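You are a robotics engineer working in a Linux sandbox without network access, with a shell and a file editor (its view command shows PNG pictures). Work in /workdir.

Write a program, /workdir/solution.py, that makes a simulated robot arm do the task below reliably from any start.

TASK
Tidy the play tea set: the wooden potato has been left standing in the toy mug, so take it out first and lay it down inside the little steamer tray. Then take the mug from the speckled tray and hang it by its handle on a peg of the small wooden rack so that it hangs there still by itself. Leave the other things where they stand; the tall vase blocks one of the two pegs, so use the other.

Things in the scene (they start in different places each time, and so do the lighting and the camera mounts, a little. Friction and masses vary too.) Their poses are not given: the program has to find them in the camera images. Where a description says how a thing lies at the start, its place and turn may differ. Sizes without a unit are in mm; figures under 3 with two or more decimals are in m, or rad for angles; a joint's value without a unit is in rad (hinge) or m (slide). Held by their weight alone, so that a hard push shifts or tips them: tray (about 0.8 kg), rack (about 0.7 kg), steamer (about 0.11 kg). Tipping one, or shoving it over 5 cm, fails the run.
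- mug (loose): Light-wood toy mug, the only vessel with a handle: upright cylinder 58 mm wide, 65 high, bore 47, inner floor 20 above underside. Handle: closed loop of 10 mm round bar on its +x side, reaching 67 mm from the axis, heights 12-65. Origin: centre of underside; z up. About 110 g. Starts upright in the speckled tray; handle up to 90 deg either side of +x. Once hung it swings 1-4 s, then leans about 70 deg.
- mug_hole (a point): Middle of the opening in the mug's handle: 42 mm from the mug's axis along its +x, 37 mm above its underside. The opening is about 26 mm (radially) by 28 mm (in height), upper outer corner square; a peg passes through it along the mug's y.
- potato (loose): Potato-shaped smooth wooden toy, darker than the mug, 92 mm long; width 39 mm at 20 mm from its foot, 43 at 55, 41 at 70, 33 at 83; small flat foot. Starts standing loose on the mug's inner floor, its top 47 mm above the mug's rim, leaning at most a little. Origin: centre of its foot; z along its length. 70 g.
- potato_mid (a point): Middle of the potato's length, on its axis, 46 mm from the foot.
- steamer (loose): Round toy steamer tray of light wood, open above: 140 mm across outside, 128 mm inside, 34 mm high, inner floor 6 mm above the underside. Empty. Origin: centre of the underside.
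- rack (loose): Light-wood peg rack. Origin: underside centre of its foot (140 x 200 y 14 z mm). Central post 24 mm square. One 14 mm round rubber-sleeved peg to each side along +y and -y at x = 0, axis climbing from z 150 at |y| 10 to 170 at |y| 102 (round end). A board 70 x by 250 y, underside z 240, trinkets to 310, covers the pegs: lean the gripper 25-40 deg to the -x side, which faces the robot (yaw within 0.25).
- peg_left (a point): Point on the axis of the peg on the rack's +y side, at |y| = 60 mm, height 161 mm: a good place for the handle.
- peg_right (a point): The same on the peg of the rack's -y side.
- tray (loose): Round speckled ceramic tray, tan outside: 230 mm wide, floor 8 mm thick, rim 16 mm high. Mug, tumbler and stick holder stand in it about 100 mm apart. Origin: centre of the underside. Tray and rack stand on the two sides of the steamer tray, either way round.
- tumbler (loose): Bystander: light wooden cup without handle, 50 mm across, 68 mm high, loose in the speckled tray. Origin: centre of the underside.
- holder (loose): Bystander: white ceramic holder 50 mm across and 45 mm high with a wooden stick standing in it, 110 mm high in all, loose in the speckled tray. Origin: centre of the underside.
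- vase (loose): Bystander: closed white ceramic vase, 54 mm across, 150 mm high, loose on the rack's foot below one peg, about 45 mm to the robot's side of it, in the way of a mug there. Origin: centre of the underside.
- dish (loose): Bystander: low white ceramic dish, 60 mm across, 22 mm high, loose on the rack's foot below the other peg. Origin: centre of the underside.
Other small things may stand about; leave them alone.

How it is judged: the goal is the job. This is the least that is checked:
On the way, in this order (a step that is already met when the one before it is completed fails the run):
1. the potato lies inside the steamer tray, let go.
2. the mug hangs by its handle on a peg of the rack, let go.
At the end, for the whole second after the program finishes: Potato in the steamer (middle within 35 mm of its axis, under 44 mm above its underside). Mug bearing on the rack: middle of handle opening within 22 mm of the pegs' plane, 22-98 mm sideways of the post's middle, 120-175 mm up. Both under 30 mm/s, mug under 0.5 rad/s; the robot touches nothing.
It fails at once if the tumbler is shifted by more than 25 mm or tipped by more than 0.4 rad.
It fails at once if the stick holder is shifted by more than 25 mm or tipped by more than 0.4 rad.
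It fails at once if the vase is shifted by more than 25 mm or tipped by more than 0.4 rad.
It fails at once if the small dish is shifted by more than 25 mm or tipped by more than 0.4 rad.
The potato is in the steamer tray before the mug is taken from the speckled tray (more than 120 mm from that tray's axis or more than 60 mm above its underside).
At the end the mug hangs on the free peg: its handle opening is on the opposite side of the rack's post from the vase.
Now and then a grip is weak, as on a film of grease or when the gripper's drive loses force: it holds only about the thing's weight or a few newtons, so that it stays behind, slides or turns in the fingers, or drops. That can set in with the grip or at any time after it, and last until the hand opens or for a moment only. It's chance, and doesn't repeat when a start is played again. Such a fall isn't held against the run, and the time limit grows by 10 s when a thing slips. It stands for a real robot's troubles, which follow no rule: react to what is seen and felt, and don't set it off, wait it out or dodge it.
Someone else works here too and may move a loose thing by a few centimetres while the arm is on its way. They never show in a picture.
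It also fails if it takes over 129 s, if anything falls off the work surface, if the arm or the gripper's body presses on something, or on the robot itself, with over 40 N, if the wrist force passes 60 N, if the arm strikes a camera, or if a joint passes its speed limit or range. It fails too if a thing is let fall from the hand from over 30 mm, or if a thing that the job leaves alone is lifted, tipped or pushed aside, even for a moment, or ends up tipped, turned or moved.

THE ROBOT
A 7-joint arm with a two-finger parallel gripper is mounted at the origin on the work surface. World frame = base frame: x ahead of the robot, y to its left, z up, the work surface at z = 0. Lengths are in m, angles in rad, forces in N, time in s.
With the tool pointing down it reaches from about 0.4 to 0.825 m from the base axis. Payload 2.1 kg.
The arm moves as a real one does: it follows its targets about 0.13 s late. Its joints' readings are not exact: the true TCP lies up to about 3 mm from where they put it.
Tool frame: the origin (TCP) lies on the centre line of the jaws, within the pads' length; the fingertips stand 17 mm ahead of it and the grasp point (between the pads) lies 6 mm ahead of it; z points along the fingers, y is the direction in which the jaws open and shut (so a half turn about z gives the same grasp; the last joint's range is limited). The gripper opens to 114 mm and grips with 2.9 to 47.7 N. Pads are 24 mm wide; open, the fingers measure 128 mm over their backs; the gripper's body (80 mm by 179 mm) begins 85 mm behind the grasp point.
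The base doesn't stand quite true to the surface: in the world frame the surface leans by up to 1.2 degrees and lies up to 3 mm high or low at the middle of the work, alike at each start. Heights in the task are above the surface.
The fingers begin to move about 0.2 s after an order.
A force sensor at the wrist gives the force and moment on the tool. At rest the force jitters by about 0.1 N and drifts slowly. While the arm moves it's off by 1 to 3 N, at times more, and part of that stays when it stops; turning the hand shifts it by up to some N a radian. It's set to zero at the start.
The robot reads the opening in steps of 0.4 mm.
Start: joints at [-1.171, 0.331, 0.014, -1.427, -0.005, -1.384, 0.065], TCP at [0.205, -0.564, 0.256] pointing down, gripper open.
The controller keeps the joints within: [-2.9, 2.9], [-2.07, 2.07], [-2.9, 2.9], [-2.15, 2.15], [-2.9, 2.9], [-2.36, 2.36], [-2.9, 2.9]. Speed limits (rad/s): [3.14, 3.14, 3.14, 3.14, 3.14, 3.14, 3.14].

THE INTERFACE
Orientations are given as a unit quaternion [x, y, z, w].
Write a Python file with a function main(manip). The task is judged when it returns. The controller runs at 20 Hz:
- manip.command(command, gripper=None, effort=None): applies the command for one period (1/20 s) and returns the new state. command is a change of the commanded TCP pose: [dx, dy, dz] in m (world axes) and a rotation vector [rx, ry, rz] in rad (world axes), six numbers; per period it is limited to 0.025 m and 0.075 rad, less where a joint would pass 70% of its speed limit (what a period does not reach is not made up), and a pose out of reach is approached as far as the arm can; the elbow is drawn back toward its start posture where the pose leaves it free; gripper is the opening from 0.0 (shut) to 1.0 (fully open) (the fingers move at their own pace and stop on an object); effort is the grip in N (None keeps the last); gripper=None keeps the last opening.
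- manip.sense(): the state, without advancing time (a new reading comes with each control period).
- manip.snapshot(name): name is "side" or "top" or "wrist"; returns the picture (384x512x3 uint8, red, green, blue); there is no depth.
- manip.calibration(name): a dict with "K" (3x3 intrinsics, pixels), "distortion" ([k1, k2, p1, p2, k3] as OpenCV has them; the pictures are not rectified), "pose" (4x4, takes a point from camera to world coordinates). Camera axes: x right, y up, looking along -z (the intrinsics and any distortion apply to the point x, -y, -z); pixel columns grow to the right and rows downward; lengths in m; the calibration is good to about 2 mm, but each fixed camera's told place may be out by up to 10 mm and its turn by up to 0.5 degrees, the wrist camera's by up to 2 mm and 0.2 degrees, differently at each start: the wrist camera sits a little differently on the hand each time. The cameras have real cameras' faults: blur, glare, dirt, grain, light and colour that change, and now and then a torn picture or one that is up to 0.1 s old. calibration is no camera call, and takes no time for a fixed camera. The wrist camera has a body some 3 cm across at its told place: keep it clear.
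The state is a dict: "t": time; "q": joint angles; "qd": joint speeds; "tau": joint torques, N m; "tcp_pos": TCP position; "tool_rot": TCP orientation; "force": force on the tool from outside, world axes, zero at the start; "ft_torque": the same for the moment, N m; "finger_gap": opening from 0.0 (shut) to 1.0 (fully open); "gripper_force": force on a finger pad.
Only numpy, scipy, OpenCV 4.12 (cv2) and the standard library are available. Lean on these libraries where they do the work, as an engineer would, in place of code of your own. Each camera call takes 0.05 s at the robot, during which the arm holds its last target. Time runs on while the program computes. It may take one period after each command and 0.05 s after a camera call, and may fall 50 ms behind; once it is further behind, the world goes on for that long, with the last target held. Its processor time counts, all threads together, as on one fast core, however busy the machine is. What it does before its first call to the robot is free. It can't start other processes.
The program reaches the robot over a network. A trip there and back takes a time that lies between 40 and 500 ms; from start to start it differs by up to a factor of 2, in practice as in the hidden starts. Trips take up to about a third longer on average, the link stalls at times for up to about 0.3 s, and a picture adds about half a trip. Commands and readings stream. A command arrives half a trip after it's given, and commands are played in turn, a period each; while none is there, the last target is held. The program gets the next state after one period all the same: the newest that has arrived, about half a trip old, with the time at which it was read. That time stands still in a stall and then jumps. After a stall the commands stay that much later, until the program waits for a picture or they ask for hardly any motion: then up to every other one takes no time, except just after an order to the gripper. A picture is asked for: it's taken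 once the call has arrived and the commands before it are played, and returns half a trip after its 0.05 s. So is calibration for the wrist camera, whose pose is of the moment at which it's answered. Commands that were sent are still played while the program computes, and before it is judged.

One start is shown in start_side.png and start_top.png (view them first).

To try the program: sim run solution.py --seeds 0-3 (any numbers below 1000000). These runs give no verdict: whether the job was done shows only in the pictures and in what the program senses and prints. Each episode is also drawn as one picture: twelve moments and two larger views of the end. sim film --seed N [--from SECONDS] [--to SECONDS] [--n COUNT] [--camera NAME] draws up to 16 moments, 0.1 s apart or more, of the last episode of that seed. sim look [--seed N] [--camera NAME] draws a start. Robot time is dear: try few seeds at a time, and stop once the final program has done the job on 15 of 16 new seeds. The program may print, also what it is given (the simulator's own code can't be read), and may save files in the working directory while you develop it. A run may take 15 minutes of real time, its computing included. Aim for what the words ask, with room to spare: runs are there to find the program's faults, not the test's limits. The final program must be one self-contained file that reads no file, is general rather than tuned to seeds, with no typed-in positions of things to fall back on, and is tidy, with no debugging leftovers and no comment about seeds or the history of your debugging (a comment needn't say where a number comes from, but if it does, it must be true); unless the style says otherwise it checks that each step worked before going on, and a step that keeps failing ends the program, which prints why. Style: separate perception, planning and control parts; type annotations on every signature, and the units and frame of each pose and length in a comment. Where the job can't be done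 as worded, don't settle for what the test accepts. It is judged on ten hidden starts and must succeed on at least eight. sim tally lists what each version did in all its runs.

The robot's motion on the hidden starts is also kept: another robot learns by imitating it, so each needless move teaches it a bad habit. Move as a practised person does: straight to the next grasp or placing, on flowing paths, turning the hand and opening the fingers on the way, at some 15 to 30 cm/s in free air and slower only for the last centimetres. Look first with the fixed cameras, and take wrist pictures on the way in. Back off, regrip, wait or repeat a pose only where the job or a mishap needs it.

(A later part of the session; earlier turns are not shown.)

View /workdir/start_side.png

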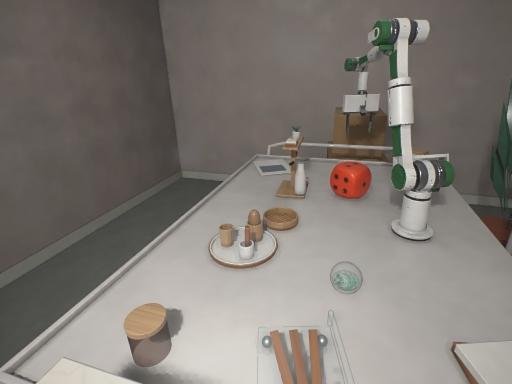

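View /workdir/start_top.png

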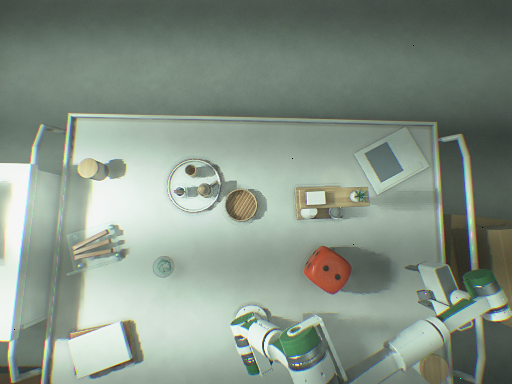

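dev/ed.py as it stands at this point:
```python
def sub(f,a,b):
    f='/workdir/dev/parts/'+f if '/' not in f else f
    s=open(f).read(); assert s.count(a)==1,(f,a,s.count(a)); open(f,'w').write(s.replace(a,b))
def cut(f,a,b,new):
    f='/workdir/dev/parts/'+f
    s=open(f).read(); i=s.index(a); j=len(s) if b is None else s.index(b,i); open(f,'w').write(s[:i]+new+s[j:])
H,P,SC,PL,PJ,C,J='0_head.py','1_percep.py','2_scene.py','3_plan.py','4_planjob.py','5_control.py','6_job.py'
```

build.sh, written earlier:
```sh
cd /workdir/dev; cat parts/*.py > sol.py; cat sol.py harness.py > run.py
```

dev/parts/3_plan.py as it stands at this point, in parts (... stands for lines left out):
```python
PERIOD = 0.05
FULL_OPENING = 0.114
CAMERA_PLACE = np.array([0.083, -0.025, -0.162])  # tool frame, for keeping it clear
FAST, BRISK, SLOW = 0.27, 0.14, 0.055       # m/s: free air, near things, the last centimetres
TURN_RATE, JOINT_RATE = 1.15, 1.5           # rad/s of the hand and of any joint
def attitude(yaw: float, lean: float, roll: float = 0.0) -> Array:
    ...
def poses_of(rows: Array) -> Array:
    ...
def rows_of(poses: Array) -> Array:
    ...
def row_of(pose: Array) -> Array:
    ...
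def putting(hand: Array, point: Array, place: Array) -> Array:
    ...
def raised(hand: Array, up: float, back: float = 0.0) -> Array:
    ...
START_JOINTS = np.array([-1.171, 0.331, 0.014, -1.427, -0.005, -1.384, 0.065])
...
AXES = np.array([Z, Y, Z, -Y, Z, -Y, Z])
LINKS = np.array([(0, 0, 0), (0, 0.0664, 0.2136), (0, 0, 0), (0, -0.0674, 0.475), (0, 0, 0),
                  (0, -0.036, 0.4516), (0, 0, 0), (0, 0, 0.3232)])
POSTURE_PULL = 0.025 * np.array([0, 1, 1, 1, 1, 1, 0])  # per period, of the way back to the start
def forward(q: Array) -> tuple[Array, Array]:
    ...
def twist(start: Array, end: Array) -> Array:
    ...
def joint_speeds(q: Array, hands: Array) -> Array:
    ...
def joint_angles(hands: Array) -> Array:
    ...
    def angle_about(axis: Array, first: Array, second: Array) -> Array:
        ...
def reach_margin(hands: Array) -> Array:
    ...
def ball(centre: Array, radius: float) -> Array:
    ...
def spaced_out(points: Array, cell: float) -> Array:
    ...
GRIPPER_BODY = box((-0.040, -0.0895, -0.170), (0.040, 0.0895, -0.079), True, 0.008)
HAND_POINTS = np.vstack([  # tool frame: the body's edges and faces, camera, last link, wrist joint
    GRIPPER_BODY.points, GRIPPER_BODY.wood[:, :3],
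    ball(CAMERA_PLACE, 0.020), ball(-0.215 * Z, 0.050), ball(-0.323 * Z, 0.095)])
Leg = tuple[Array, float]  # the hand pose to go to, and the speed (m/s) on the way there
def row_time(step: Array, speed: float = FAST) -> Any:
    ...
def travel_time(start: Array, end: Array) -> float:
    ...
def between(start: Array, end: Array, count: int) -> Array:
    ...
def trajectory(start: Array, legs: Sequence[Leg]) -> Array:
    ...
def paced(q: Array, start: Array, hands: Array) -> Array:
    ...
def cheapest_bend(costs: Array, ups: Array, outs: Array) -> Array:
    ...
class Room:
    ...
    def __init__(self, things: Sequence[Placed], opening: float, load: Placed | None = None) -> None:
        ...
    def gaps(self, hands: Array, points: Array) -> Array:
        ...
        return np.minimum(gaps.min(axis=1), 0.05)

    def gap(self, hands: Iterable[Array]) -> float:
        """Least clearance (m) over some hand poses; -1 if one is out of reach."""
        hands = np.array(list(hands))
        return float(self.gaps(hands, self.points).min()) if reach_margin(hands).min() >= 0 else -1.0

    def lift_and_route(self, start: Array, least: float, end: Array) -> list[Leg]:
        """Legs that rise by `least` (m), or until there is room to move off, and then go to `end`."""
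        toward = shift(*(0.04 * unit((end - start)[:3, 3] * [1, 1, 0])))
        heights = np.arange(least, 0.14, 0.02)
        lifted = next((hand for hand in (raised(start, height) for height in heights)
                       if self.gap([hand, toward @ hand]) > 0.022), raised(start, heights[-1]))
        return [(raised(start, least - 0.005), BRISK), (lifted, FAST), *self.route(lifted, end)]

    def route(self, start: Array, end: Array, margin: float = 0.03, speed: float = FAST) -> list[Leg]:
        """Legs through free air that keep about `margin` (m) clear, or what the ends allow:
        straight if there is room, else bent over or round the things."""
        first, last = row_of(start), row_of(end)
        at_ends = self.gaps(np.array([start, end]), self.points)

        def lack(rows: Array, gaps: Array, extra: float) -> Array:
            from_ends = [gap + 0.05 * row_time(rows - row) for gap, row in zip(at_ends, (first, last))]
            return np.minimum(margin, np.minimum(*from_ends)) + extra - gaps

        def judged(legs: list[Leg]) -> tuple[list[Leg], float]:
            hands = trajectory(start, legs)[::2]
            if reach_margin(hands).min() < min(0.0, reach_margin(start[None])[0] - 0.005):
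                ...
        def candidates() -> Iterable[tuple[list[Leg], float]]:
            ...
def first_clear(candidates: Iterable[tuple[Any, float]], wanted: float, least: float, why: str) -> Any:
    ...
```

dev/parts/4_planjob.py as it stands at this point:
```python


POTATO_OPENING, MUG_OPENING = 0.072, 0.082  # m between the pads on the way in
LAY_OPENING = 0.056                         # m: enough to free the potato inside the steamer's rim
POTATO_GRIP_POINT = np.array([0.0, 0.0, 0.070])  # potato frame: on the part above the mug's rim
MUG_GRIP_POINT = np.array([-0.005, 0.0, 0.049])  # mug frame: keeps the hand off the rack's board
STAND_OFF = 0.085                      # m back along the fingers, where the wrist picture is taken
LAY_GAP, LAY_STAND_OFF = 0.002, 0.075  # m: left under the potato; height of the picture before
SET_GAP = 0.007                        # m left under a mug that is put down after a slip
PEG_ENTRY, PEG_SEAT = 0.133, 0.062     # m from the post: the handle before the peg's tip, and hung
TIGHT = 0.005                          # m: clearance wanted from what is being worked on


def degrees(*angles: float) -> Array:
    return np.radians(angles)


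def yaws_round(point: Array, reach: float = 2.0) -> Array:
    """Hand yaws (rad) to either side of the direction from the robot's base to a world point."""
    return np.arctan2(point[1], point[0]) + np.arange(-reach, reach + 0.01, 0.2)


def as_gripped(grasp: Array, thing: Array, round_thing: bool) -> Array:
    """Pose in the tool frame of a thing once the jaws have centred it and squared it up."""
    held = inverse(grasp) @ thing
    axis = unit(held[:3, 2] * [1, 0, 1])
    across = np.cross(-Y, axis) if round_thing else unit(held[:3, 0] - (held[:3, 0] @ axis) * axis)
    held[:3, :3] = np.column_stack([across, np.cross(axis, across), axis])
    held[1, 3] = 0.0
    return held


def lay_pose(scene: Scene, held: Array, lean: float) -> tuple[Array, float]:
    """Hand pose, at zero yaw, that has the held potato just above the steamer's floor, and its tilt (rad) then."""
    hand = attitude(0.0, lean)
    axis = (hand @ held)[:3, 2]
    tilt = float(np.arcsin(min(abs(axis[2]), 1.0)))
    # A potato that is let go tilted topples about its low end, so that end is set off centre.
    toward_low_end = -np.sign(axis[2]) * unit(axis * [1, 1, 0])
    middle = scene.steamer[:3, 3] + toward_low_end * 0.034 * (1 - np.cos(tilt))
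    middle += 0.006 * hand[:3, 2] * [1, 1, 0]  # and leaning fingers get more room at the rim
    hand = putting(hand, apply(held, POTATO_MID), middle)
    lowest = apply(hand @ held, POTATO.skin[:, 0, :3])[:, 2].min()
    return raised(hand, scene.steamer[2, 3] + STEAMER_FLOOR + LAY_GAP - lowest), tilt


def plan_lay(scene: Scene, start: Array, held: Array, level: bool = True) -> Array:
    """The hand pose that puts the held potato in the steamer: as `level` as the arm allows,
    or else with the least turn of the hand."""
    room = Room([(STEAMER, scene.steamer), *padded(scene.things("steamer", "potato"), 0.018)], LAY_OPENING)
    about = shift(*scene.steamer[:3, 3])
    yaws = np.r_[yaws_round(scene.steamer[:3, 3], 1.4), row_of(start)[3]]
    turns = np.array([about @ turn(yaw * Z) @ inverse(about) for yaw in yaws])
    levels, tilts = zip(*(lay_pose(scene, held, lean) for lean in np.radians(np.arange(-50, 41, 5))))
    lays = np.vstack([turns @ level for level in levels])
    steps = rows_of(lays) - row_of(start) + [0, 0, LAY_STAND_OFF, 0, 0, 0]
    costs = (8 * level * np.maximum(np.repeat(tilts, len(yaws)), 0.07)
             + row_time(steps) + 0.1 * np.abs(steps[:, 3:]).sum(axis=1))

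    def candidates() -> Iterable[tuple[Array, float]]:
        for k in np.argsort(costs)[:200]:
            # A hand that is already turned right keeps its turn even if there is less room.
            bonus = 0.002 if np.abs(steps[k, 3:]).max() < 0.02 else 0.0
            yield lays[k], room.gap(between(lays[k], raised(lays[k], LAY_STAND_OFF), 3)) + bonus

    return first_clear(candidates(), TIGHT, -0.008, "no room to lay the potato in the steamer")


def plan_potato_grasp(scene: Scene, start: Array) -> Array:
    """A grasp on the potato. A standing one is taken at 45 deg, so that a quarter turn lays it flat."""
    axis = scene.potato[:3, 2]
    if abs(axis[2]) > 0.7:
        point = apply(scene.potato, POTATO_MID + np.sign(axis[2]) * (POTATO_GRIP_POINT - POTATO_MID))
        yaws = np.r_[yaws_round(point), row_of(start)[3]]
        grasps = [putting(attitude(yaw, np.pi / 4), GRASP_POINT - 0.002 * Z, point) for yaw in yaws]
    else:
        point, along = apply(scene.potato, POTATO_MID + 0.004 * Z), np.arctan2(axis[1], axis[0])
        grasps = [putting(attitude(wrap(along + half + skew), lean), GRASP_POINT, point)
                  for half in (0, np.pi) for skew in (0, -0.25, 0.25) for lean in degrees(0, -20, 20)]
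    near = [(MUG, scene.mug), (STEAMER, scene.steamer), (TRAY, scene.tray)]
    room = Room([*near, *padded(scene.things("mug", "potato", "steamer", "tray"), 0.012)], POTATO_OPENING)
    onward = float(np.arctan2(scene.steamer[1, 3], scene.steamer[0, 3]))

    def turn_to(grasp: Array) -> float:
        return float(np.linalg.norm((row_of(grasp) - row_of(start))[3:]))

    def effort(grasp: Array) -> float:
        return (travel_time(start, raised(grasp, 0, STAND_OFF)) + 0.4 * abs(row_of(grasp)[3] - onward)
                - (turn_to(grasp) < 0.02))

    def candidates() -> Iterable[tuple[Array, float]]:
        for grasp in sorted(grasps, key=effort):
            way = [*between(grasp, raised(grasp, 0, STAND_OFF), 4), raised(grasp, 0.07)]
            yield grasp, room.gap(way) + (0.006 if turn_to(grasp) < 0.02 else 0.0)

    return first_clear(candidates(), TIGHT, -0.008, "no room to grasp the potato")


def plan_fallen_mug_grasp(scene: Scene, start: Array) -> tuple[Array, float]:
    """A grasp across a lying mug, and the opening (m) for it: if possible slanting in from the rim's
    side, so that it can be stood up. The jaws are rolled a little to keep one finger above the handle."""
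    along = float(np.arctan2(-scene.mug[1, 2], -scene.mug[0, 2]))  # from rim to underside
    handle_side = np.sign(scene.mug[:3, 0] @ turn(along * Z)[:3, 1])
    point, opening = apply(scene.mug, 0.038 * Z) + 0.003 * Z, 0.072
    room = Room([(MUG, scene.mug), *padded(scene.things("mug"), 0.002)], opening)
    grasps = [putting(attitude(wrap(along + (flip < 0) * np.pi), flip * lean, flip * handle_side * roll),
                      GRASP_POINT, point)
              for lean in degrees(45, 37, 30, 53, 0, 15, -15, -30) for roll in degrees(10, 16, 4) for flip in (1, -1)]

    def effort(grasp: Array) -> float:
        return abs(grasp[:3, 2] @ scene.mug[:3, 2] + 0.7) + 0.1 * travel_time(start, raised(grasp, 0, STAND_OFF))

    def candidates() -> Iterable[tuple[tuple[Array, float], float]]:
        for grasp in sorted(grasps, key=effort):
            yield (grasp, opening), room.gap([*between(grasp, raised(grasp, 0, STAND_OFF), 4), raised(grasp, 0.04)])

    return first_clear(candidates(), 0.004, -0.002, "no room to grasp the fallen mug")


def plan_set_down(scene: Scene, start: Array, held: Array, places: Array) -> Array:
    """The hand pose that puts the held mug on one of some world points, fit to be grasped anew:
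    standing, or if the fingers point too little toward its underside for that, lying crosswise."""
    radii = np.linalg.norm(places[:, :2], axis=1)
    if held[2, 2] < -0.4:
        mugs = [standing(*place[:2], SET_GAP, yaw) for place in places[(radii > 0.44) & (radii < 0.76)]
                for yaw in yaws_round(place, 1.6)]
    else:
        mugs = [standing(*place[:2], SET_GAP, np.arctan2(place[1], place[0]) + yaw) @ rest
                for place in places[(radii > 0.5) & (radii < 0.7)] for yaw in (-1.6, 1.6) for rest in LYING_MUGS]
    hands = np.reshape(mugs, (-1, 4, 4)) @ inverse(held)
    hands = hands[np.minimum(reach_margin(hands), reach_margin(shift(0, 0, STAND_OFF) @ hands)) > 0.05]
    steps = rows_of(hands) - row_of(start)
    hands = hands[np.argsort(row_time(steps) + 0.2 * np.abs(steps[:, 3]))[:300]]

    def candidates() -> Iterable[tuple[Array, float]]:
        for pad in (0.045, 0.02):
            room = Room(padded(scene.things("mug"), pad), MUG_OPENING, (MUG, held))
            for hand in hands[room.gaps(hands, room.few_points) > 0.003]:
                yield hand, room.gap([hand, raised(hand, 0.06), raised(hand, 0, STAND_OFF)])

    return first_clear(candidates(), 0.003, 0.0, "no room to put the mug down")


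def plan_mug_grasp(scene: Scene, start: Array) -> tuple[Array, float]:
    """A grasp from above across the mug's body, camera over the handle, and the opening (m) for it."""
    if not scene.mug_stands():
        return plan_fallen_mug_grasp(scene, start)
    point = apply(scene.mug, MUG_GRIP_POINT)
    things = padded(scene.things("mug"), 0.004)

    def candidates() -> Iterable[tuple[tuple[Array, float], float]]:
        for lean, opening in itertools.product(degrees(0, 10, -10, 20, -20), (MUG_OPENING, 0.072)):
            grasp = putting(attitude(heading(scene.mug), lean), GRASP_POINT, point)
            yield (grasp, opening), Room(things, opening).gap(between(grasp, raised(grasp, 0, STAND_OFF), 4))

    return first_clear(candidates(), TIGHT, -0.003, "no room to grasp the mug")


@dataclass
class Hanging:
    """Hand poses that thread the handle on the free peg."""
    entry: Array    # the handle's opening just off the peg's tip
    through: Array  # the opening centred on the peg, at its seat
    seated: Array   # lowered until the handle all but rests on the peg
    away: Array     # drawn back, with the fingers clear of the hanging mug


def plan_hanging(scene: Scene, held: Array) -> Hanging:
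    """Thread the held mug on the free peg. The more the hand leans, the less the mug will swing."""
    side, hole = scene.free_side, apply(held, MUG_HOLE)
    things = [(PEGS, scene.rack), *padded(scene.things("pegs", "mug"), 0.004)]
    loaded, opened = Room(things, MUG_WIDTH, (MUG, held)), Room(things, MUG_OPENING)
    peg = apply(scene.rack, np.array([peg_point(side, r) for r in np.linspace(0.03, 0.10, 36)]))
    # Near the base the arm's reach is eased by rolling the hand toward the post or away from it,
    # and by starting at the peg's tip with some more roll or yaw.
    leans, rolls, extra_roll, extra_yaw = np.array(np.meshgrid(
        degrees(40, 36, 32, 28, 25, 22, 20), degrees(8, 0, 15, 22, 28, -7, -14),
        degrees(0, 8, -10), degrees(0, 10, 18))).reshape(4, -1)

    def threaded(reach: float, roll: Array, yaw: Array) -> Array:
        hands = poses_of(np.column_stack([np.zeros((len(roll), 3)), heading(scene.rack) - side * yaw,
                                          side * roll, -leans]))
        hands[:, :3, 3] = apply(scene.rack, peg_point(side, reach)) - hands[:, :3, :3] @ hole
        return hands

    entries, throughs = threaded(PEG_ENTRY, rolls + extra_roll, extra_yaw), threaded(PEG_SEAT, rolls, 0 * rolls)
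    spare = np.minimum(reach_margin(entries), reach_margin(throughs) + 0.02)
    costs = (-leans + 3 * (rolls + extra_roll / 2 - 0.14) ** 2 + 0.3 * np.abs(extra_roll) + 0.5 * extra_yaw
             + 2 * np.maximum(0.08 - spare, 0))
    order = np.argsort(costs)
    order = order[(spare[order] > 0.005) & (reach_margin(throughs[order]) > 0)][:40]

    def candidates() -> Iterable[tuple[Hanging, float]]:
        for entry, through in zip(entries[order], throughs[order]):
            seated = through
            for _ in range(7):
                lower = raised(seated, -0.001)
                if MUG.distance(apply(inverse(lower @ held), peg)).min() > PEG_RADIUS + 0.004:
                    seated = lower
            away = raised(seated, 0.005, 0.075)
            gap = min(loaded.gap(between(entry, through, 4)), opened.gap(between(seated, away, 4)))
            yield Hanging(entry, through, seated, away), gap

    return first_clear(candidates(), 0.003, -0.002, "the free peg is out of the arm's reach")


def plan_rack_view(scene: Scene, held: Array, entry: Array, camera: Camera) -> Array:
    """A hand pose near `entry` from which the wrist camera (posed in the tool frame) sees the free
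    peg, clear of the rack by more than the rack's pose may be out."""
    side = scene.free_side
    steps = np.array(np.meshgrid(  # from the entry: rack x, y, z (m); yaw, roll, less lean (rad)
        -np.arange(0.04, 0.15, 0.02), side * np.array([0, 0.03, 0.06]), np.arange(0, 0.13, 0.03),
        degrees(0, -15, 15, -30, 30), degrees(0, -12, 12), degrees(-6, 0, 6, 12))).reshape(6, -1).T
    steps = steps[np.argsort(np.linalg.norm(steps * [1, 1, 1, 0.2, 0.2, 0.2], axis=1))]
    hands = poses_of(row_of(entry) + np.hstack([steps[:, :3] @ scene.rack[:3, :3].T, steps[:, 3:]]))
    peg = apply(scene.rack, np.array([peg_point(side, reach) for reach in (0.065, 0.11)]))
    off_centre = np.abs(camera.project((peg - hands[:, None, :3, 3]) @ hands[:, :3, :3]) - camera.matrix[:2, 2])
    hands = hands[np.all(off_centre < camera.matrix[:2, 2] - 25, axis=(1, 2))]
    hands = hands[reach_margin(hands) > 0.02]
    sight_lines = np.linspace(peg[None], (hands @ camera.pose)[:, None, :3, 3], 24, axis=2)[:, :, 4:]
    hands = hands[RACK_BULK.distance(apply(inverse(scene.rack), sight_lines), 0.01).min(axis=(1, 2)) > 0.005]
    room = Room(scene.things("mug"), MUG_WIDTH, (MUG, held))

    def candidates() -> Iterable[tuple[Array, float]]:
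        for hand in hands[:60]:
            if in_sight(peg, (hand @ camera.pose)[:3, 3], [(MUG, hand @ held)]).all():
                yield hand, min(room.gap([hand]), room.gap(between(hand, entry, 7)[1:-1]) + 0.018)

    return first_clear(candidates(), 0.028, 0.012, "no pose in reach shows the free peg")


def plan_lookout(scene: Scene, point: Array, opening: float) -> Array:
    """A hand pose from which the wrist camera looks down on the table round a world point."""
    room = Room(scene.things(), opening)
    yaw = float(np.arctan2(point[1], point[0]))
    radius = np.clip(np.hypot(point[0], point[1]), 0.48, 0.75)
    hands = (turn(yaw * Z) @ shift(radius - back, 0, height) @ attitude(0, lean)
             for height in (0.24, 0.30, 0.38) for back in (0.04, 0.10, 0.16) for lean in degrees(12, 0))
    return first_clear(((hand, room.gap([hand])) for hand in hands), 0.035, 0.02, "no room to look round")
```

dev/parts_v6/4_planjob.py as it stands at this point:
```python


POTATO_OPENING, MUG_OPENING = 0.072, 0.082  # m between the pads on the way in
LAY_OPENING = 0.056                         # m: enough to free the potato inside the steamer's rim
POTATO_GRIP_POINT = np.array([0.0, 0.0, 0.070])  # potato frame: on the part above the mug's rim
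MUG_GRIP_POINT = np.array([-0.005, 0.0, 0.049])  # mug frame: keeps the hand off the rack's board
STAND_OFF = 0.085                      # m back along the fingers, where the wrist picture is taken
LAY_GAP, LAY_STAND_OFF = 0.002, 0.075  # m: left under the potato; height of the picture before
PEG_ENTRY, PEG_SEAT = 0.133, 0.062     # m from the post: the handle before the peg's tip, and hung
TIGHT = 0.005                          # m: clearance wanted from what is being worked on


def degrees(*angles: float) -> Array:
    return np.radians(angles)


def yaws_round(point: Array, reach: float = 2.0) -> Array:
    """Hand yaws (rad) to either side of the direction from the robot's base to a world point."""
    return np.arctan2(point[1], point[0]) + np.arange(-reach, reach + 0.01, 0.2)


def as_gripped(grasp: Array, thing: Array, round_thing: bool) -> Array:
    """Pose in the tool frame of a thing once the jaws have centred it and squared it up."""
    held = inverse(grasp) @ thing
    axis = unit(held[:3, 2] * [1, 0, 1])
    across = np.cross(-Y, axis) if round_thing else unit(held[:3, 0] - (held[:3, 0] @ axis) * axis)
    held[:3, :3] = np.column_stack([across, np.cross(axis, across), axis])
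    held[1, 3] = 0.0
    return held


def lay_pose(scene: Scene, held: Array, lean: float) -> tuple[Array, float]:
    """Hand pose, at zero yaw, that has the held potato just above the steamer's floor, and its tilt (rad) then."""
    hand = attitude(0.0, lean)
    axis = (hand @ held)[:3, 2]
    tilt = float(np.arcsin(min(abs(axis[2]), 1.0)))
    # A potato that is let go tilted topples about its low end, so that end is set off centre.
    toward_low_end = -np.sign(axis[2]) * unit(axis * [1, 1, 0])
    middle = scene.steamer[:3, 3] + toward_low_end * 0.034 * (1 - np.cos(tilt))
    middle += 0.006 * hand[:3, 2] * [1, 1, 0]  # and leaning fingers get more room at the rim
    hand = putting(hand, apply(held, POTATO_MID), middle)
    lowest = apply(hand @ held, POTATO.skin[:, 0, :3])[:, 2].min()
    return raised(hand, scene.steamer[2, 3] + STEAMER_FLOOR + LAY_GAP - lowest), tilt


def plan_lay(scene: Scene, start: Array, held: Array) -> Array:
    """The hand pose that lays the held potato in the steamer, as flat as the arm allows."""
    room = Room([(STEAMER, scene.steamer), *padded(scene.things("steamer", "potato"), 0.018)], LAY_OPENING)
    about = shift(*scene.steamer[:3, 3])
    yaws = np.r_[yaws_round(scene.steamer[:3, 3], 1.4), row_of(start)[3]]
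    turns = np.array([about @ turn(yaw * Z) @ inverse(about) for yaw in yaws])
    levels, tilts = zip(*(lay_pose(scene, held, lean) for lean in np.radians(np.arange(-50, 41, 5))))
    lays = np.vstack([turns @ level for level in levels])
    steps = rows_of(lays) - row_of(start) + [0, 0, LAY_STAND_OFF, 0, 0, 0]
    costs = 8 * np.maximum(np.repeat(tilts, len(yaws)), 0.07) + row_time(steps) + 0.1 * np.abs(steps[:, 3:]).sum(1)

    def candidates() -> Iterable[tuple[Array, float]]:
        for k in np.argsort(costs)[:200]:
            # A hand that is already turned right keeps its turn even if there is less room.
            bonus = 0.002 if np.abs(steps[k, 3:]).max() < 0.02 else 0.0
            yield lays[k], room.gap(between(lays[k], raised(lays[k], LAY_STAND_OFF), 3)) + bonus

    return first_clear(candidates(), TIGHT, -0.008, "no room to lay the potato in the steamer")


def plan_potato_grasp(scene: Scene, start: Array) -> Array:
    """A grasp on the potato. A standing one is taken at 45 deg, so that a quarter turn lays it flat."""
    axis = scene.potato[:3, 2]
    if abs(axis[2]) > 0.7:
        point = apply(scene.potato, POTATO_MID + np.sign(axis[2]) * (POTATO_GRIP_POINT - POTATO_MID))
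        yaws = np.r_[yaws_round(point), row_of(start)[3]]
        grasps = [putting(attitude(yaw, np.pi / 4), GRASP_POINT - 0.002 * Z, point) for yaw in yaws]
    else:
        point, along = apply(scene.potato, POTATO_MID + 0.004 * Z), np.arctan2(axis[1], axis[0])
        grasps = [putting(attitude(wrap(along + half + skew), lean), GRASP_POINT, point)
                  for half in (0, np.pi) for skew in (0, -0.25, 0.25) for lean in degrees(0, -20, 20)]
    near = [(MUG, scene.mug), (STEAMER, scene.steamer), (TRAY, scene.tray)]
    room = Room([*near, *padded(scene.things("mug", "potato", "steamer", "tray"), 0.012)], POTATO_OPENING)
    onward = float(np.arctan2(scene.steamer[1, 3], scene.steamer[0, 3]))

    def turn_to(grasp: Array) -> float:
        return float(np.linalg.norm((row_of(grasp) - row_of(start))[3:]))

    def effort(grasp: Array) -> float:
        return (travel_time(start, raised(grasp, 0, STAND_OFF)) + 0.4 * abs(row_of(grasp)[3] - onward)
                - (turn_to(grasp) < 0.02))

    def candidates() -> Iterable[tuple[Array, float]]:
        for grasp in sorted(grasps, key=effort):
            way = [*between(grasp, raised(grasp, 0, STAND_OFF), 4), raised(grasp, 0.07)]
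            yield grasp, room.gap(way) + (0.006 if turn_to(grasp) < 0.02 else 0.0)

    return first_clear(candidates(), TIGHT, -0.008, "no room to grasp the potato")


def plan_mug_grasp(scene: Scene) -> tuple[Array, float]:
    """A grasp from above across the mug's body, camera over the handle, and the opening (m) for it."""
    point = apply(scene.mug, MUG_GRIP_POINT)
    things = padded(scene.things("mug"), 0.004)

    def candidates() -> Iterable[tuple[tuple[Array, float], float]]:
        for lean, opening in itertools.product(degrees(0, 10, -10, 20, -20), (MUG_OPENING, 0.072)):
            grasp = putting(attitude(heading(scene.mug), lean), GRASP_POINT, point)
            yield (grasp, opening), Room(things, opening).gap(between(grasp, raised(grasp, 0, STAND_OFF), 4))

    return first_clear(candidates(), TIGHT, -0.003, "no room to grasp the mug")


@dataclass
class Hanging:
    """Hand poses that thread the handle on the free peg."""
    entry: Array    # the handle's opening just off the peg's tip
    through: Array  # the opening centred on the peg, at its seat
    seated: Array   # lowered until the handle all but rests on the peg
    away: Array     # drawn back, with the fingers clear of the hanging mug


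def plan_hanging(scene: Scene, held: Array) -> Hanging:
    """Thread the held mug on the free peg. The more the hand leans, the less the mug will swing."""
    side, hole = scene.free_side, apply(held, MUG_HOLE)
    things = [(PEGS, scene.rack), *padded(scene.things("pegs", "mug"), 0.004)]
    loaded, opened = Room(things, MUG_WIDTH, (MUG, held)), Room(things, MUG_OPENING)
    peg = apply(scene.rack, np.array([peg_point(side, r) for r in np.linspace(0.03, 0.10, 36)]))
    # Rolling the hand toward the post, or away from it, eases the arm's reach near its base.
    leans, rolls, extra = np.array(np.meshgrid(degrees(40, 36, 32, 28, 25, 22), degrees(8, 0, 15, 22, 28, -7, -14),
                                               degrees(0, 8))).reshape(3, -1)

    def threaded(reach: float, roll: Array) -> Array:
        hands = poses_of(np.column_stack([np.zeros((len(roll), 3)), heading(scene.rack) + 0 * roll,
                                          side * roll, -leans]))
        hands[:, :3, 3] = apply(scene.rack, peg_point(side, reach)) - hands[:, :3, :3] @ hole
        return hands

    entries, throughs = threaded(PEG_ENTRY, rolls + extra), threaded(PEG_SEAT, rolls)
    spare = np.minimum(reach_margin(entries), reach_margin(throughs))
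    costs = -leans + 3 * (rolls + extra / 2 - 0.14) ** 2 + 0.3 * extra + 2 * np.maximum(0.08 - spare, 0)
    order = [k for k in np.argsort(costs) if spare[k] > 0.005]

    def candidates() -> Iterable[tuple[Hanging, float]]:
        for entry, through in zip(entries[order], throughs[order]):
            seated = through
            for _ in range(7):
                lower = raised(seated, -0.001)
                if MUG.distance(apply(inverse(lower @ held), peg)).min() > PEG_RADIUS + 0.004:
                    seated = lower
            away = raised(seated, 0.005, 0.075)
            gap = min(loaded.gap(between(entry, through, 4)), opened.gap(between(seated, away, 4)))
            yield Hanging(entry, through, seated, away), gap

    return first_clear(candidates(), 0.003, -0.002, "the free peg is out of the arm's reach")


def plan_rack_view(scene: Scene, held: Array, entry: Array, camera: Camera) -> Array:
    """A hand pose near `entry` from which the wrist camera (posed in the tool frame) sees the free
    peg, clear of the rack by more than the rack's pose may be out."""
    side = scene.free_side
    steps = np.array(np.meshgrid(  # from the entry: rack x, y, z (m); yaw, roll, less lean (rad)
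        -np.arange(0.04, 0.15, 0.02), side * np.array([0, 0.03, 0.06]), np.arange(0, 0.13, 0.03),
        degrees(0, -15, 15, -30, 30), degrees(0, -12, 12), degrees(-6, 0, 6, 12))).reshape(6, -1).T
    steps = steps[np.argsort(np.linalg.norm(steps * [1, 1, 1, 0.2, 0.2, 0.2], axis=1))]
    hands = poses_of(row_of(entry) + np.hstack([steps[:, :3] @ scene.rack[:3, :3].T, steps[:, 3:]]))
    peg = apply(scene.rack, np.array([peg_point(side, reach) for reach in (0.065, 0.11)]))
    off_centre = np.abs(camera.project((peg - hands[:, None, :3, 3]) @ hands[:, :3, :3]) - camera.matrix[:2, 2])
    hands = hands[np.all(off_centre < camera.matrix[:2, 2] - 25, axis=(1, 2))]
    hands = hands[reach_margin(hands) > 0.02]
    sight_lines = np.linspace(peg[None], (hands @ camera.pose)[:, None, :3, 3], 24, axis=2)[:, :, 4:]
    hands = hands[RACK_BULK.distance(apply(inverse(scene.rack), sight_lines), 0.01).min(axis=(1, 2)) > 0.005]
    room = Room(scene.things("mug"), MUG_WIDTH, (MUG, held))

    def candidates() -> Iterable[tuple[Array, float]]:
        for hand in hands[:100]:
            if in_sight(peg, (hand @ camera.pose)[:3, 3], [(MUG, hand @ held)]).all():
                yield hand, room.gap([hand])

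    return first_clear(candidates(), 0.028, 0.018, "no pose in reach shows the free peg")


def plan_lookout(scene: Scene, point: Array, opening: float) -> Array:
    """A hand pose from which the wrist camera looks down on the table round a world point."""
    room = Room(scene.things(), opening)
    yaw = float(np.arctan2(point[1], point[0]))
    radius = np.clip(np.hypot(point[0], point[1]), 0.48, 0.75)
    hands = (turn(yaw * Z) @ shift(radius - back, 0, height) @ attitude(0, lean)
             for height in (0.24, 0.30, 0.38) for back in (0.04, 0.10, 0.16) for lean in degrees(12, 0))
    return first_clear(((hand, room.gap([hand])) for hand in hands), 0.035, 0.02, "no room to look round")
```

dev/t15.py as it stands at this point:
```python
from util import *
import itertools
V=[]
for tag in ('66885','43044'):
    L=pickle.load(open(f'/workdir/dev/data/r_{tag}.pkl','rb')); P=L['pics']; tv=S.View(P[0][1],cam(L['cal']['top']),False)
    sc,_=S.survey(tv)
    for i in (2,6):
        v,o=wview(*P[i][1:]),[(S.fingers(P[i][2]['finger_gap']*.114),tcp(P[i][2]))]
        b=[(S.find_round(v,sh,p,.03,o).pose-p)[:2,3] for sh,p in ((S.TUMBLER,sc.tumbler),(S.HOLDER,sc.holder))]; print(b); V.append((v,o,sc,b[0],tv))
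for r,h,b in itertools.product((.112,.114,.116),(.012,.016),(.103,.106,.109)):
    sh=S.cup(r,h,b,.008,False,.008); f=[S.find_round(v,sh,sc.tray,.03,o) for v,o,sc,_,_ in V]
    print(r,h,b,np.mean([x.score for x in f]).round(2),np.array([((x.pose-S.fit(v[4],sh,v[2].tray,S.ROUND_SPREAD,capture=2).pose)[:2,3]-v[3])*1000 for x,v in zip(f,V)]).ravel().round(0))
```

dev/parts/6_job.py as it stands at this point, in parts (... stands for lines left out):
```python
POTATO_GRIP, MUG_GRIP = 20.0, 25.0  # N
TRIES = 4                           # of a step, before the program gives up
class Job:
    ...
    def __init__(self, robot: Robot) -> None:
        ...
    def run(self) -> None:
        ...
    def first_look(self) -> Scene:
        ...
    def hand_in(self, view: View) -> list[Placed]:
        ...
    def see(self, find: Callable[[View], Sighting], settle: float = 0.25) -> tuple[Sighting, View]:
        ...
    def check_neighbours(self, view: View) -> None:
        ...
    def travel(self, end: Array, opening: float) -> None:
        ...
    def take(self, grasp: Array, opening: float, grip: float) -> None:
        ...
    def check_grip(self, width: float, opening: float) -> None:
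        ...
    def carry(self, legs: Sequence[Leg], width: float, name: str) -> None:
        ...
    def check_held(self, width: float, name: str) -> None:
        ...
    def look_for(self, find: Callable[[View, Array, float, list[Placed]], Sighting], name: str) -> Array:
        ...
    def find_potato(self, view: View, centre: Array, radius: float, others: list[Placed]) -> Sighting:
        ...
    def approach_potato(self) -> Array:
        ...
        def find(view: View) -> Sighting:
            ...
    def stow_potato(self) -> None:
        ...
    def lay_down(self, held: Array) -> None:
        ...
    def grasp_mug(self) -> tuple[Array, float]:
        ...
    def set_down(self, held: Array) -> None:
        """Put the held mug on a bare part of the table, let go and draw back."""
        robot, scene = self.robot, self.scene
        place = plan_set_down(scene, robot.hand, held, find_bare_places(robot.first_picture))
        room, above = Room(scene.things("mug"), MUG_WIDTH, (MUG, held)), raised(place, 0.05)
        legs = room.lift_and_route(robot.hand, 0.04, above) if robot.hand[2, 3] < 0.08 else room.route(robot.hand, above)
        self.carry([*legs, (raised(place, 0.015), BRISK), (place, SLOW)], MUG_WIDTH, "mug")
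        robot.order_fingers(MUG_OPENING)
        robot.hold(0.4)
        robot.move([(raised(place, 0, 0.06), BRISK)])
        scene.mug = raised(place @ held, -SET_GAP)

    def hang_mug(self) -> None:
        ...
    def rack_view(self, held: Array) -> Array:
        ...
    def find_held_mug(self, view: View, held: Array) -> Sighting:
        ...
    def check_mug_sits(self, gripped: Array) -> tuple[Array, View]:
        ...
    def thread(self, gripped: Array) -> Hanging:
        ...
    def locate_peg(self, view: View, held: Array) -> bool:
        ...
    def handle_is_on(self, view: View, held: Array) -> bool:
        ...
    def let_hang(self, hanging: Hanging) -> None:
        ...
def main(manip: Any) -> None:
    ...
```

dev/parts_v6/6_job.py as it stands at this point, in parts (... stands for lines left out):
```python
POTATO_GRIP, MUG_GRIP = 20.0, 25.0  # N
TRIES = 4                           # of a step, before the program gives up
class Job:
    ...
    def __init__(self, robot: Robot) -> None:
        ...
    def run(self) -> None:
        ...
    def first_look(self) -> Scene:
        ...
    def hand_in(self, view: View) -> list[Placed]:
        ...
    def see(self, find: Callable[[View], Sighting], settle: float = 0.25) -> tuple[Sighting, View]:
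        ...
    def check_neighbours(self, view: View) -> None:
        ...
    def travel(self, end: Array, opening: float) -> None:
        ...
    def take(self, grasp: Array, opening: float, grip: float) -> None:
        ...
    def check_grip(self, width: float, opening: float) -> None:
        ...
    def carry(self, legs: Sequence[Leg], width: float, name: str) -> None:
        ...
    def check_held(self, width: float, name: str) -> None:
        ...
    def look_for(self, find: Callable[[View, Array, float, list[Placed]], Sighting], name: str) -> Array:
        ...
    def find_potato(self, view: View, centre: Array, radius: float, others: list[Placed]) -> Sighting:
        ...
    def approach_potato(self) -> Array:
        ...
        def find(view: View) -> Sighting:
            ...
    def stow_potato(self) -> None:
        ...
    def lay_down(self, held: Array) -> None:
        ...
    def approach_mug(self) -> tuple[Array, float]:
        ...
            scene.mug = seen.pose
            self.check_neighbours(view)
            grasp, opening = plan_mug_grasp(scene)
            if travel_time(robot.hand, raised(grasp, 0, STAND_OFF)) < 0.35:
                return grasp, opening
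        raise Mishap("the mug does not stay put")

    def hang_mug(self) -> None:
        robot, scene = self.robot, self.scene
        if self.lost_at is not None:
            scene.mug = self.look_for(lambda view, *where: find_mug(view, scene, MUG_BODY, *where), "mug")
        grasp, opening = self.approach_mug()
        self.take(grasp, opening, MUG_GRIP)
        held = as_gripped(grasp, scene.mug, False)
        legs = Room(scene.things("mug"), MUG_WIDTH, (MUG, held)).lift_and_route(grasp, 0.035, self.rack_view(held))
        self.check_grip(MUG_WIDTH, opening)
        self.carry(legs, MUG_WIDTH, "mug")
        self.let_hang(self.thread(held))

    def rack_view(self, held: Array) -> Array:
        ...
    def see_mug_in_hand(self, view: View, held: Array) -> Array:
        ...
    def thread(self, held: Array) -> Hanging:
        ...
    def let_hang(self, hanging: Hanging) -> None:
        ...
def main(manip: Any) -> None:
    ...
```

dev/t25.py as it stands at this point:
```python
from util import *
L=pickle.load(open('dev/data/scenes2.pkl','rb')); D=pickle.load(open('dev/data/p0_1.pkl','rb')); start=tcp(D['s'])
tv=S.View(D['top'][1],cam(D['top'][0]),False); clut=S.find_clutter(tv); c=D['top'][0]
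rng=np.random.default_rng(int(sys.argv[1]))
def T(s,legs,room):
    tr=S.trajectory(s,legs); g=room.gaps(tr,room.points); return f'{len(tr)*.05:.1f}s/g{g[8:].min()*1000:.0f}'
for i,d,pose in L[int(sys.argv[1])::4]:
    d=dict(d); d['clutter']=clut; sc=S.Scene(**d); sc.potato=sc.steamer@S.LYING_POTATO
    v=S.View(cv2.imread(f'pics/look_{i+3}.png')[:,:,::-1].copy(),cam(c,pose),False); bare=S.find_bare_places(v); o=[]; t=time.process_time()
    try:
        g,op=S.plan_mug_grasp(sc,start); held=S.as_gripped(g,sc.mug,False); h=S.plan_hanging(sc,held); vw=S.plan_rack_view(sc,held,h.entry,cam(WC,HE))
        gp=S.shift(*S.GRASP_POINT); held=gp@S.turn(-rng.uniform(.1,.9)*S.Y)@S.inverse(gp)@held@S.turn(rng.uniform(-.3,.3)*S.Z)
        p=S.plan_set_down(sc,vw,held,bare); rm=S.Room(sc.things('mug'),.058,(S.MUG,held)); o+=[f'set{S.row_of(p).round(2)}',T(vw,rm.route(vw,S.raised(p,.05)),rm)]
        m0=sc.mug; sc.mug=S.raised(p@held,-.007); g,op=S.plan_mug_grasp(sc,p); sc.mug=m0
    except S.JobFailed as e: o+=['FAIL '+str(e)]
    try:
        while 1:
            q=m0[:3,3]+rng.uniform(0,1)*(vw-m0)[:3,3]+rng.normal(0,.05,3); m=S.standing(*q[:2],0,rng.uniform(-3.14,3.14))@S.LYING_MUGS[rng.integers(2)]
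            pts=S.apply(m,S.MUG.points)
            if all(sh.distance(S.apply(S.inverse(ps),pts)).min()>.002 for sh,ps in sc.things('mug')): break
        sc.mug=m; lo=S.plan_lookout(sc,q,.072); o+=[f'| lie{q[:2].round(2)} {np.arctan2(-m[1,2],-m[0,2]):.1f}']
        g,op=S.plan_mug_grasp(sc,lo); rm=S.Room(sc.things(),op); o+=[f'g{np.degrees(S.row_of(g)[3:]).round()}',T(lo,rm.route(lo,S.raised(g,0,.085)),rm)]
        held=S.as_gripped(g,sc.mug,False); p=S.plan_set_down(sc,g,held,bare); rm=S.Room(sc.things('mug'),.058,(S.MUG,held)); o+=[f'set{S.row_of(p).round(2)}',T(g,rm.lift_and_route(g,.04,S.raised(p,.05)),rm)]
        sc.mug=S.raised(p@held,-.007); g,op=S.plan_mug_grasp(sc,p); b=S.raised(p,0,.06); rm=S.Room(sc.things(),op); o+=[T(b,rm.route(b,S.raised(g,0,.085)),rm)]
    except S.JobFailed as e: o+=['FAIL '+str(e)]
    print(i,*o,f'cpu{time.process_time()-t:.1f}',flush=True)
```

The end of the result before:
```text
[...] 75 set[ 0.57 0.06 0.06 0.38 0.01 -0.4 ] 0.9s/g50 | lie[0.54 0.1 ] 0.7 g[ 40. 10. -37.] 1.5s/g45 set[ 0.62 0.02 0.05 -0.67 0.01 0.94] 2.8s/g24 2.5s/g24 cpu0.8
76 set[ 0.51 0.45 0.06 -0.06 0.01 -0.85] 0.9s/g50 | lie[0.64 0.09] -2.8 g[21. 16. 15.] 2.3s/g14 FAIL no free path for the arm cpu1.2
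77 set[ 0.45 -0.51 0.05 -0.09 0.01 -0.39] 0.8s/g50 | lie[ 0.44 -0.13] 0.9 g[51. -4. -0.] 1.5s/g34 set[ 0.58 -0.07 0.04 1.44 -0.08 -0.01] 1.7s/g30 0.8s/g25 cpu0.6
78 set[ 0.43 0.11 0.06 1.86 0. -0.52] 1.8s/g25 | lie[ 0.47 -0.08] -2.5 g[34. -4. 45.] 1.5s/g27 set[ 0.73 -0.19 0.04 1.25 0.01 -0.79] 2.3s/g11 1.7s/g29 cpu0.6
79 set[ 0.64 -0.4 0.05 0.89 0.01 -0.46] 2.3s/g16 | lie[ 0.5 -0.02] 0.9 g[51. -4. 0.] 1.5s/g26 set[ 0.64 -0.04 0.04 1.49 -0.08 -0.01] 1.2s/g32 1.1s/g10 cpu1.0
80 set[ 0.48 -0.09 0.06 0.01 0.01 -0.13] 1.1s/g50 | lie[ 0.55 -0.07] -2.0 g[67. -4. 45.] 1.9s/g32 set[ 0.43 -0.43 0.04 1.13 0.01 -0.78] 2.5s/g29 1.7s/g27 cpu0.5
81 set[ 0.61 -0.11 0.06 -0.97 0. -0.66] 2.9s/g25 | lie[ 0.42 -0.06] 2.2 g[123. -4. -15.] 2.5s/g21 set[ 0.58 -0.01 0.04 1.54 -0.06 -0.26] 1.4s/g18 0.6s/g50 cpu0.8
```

```bash
cd /workdir/dev; python3 - <<'E'
from ed import *
cut(PL,"    def lift_and_route","    def route",'''    def lift_and_route(self, start: Array, least: float, end: Array) -> list[Leg]:
        """Legs that rise by `least` (m), and on until there is room to move off, and then go to `end`.
        Under an overhang they draw back along the fingers as they rise."""
        low, toward = raised(start, least - 0.005), shift(*(0.04 * unit((end - start)[:3, 3] * [1, 1, 0])))
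        tightest = min(self.gap([low]), 0.004) - 0.001

        def candidates() -> Iterable[tuple[Array, float]]:
            for back, height in itertools.product((0.0, 0.04, 0.08), np.arange(least, 0.14, 0.02)):
                hand = raised(start, height, back)
                squeeze = max(tightest - self.gap(between(low, hand, 4)[1:]), 0.0)
                yield hand, self.gap([hand, toward @ hand]) - 10 * squeeze

        lifted = first_clear(candidates(), 0.022, -0.03, "no room to lift the hand")
        return [(low, BRISK), (lifted, FAST), *self.route(lifted, end)]

''')
cut(PJ,"    grasps = [putting(attitude(wrap(along + (flip","    def candidates() -> Iterable[tuple[tuple[Array, float], float]]:\n        for grasp",'''    options = []
    for lean, roll, flip in itertools.product(degrees(45, 37, 30, 53, 15, 0, -15, -30), degrees(10, 16, 4), (1, -1)):
        hand = attitude(wrap(along + (flip < 0) * np.pi), flip * lean, flip * handle_side * roll)
        grasp = putting(hand, GRASP_POINT, point)
        options.append((abs(lean - np.pi / 4) + abs(roll - 0.2) + 0.1 * travel_time(start, grasp), grasp))

''')
sub(PJ,'''        for grasp in sorted(grasps, key=effort):
            yield (grasp, opening), room''','''        for _, grasp in sorted(options, key=lambda option: option[0]):
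            yield (grasp, opening), room''')
sub(PJ,'''def plan_set_down(scene: Scene, start: Array, held: Array, places: Array) -> Array:
    """The hand pose that puts''','''def plan_set_down(scene: Scene, start: Array, held: Array, places: Array) -> list[Leg]:
    """Legs that put''')
cut(PJ,'''
    def candidates() -> Iterable[tuple[Array, float]]:
        for pad in (0.045''',"def plan_mug_grasp",'''    room, tried = Room(scene.things("mug"), MUG_WIDTH, (MUG, held)), []
    for pad in (0.045, 0.02):
        roomy = Room(padded(scene.things("mug"), pad), MUG_OPENING, (MUG, held))
        for hand in hands[roomy.gaps(hands, roomy.few_points) > 0.003]:
            above = raised(hand, 0.05)
            if (all(travel_time(hand, other) > 0.5 for other in tried)
                    and roomy.gap([hand, above, raised(hand, 0, STAND_OFF)]) > 0.003):
                tried.append(hand)
                with contextlib.suppress(JobFailed):  # no way there: try another place
                    way = room.lift_and_route(start, 0.04, above) if start[2, 3] < 0.08 else room.route(start, above)
                    return [*way, (raised(hand, 0.015), BRISK), (hand, SLOW)]
    raise JobFailed("no room to put the mug down")


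''')
sub(H,"import itertools","import contextlib\nimport itertools")
cut(J,"        place = plan_set_down","    def hang_mug",'''        self.carry(plan_set_down(scene, robot.hand, held, find_bare_places(robot.first_picture)), MUG_WIDTH, "mug")
        scene.mug = raised(robot.hand @ held, -SET_GAP)
        robot.order_fingers(MUG_OPENING)
        robot.hold(0.4)
        robot.move([(raised(robot.hand, 0, 0.06), BRISK)])

''')
s=open('t25.py').read()
s=s.replace("p=S.plan_set_down(sc,vw,held,bare);","r=S.plan_set_down(sc,vw,held,bare); p=r[-1][0];").replace("T(vw,rm.route(vw,S.raised(p,.05)),rm)","T(vw,r[:-2],rm)")
s=s.replace("p=S.plan_set_down(sc,g,held,bare);","r=S.plan_set_down(sc,g,held,bare); p=r[-1][0];").replace("T(g,rm.lift_and_route(g,.04,S.raised(p,.05)),rm)","T(g,r[:-2],rm)")
open('t25.py','w').write(s)
E
sh build.sh; cd ..; for k in 0 1 2 3; do python3 dev/t25.py $k > /tmp/p$k.txt & done; wait; cat /tmp/p[0-3].txt | sort -n | sed 's/  */ /g' | grep -E 'FAIL|/g-|/g[0-4] |cpu[2-9]';  for k in 0 1 2 3; do python3 dev/t_plan.py $k 4 > /tmp/p$k.txt & done; wait; grep -h FAIL /tmp/p[0-3].txt; cat /tmp/p[0-3].txt | sort -n | head -8
```

```text
9 set[ 0.45 -0.48 0.05 0.23 0.01 -0.69] 0.7s/g50 | lie[ 0.53 -0.03] -1.6 FAIL no room to grasp the fallen mug cpu0.2
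19 set[ 0.67 -0.34 0.05 1.37 0.01 -0.68] 2.8s/g15 | lie[ 0.46 -0.04] -2.6 FAIL no room to grasp the fallen mug cpu1.2
31 set[ 0.45 -0.42 0.05 -0.02 0.01 -0.17] 1.0s/g50 | lie[ 0.55 -0.4 ] -0.4 FAIL no room to grasp the fallen mug cpu0.4
42 set[ 0.42 0.45 0.06 -0.1 0.01 -0.89] 1.1s/g50 | lie[0.45 0.27] -2.7 FAIL no room to grasp the fallen mug cpu0.4
47 set[ 0.54 0.42 0.06 -0.26 0.01 -0.86] 0.8s/g50 | lie[0.64 0.04] -0.2 g[-12. 16. 0.] 1.2s/g20 set[ 0.46 0.3 0.05 -0.97 0.27 0.01] 2.9s/g1 1.2s/g35 cpu0.6
55 set[ 0.67 -0.32 0.05 -1.48 -0. -0.38] 2.7s/g14 | lie[ 0.39 -0.49] -1.1 g[-61. 10. -15.] 1.2s/g16 set[ 0.46 0.25 0.05 -1.06 0.17 -0.26] 4.2s/g2 0.9s/g36 cpu1.3
57 FAIL the free peg is out of the arm's reach | lie[ 0.46 -0.41] 0.4 g[ 23. 10. -45.] 1.9s/g33 set[ 0.67 0.02 0.05 -0.88 0. 0.8 ] 2.9s/g27 2.4s/g24 cpu0.3
59 set[ 0.66 -0.03 0.06 -0.34 0.01 -0.32] 3.2s/g25 | lie[ 0.38 -0.37] 2.2 g[-55. -4. 53.] 2.5s/g21 set[ 0.72 -0.09 0.05 -0.62 0.01 -0.65] 3.7s/g5 1.6s/g29 cpu2.0
63 set[ 0.45 -0.51 0.05 0.07 0.01 -0.17] 1.0s/g50 | lie[ 0.42 -0.33] -1.5 FAIL no free path for the arm cpu0.7
64 set[ 0.42 0.3 0.06 0.14 0.01 -0.21] 1.7s/g29 | lie[0.55 0.01] 1.2 g[ 70. -10. -45.] 2.1s/g16 set[0.37 0.31 0.05 1.23 0.01 0.79] 3.0s/g-0 2.4s/g31 cpu0.7
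67 set[ 0.66 0.03 0.06 0.17 0.01 -0.27] 1.6s/g28 | lie[ 0.46 -0.1 ] 2.7 FAIL no room to grasp the fallen mug cpu0.4
76 set[ 0.51 0.45 0.06 -0.06 0.01 -0.85] 0.9s/g50 | lie[0.64 0.09] -2.8 g[21. 16. 15.] 2.3s/g14 set[ 0.43 0.29 0.05 -0.99 0.27 0.28] 3.0s/g-3 0.8s/g16 cpu1.1
57 [0.53 0.17] -1 gy-0.0 2.2s/g50/z25 ly-0.0/45 2.6s/g3/z17 mug0,0.082 1.8s/g9/z14 FAIL the free peg is out of the arm's reach cpu0.2
2 [0.62 0.28] 1 gy-0.9 2.9s/g0/z25 ly-0.9/35 2.2s/g3/z17 mug0,0.082 2.2s/g10/z14 hang[  8. -40.] view[-4.  3.  3.][0. 0. 0.] 3.1s/g19/z20 0.9s/g16/z19 cpu1.0
3 [ 0.57 -0.29] -1 gy0.8 3.7s/g40/z27 ly0.1/45 2.7s/g3/z18 mug0,0.082 1.8s/g9/z15 hang[ -8. -40.] view[-4. -3.  0.][0. 0. 0.] 3.9s/g19/z27 0.8s/g16/z15 cpu0.7
4 [0.59 0.18] -1 gy-0.1 2.2s/g50/z25 ly-0.1/45 2.6s/g3/z17 mug0,0.082 1.8s/g9/z14 hang[-16. -25.] view[-6. -0.  0.][-15. -12.  -6.] 2.9s/g20/z24 0.9s/g13/z17 cpu0.4
5 [ 0.51 -0.33] 1 gy0.6 3.4s/g39/z29 ly0.3/45 2.5s/g2/z18 mug0,0.082 1.9s/g9/z15 hang[ 15. -28.] view[-10.  -0.   6.][15.  0. -6.] 2.4s/g21/z23 1.4s/g8/z23 cpu0.5
6 [0.61 0.3 ] -1 gy0.3 2.8s/g22/z25 ly-0.8/40 3.1s/g3/z18 mug0,0.082 1.4s/g9/z14 hang[ -8. -32.] view[-6.  0.  0.][-15.   0.   0.] 1.9s/g14/z17 0.9s/g16/z17 cpu0.3
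7 [ 0.55 -0.24] 1 gy1.0 3.8s/g16/z28 ly0.2/45 2.6s/g3/z18 mug0,0.082 2.0s/g9/z15 hang[  8. -25.] view[-10.   0.   6.][15.  0.  0.] 2.4s/g18/z23 1.2s/g11/z23 cpu0.7
8 [0.56 0.22] -1 gy-0.9 2.6s/g29/z25 ly-0.9/40 2.4s/g3/z18 mug0,0.082 1.6s/g9/z14 hang[  0. -22.] view[-8. -6.  3.][-0. 12. -0.] 1.9s/g24/z20 1.2s/g14/z20 cpu0.5
9 [ 0.53 -0.27] -1 gy-0.4 3.9s/g26/z28 ly-0.4/40 2.4s/g3/z22 mug0,0.082 2.0s/g9/z18 hang[ -8. -40.] view[-4. -3. -0.][0. 0. 0.] 4.2s/g16/z30 0.8s/g16/z15 cpu0.8
```

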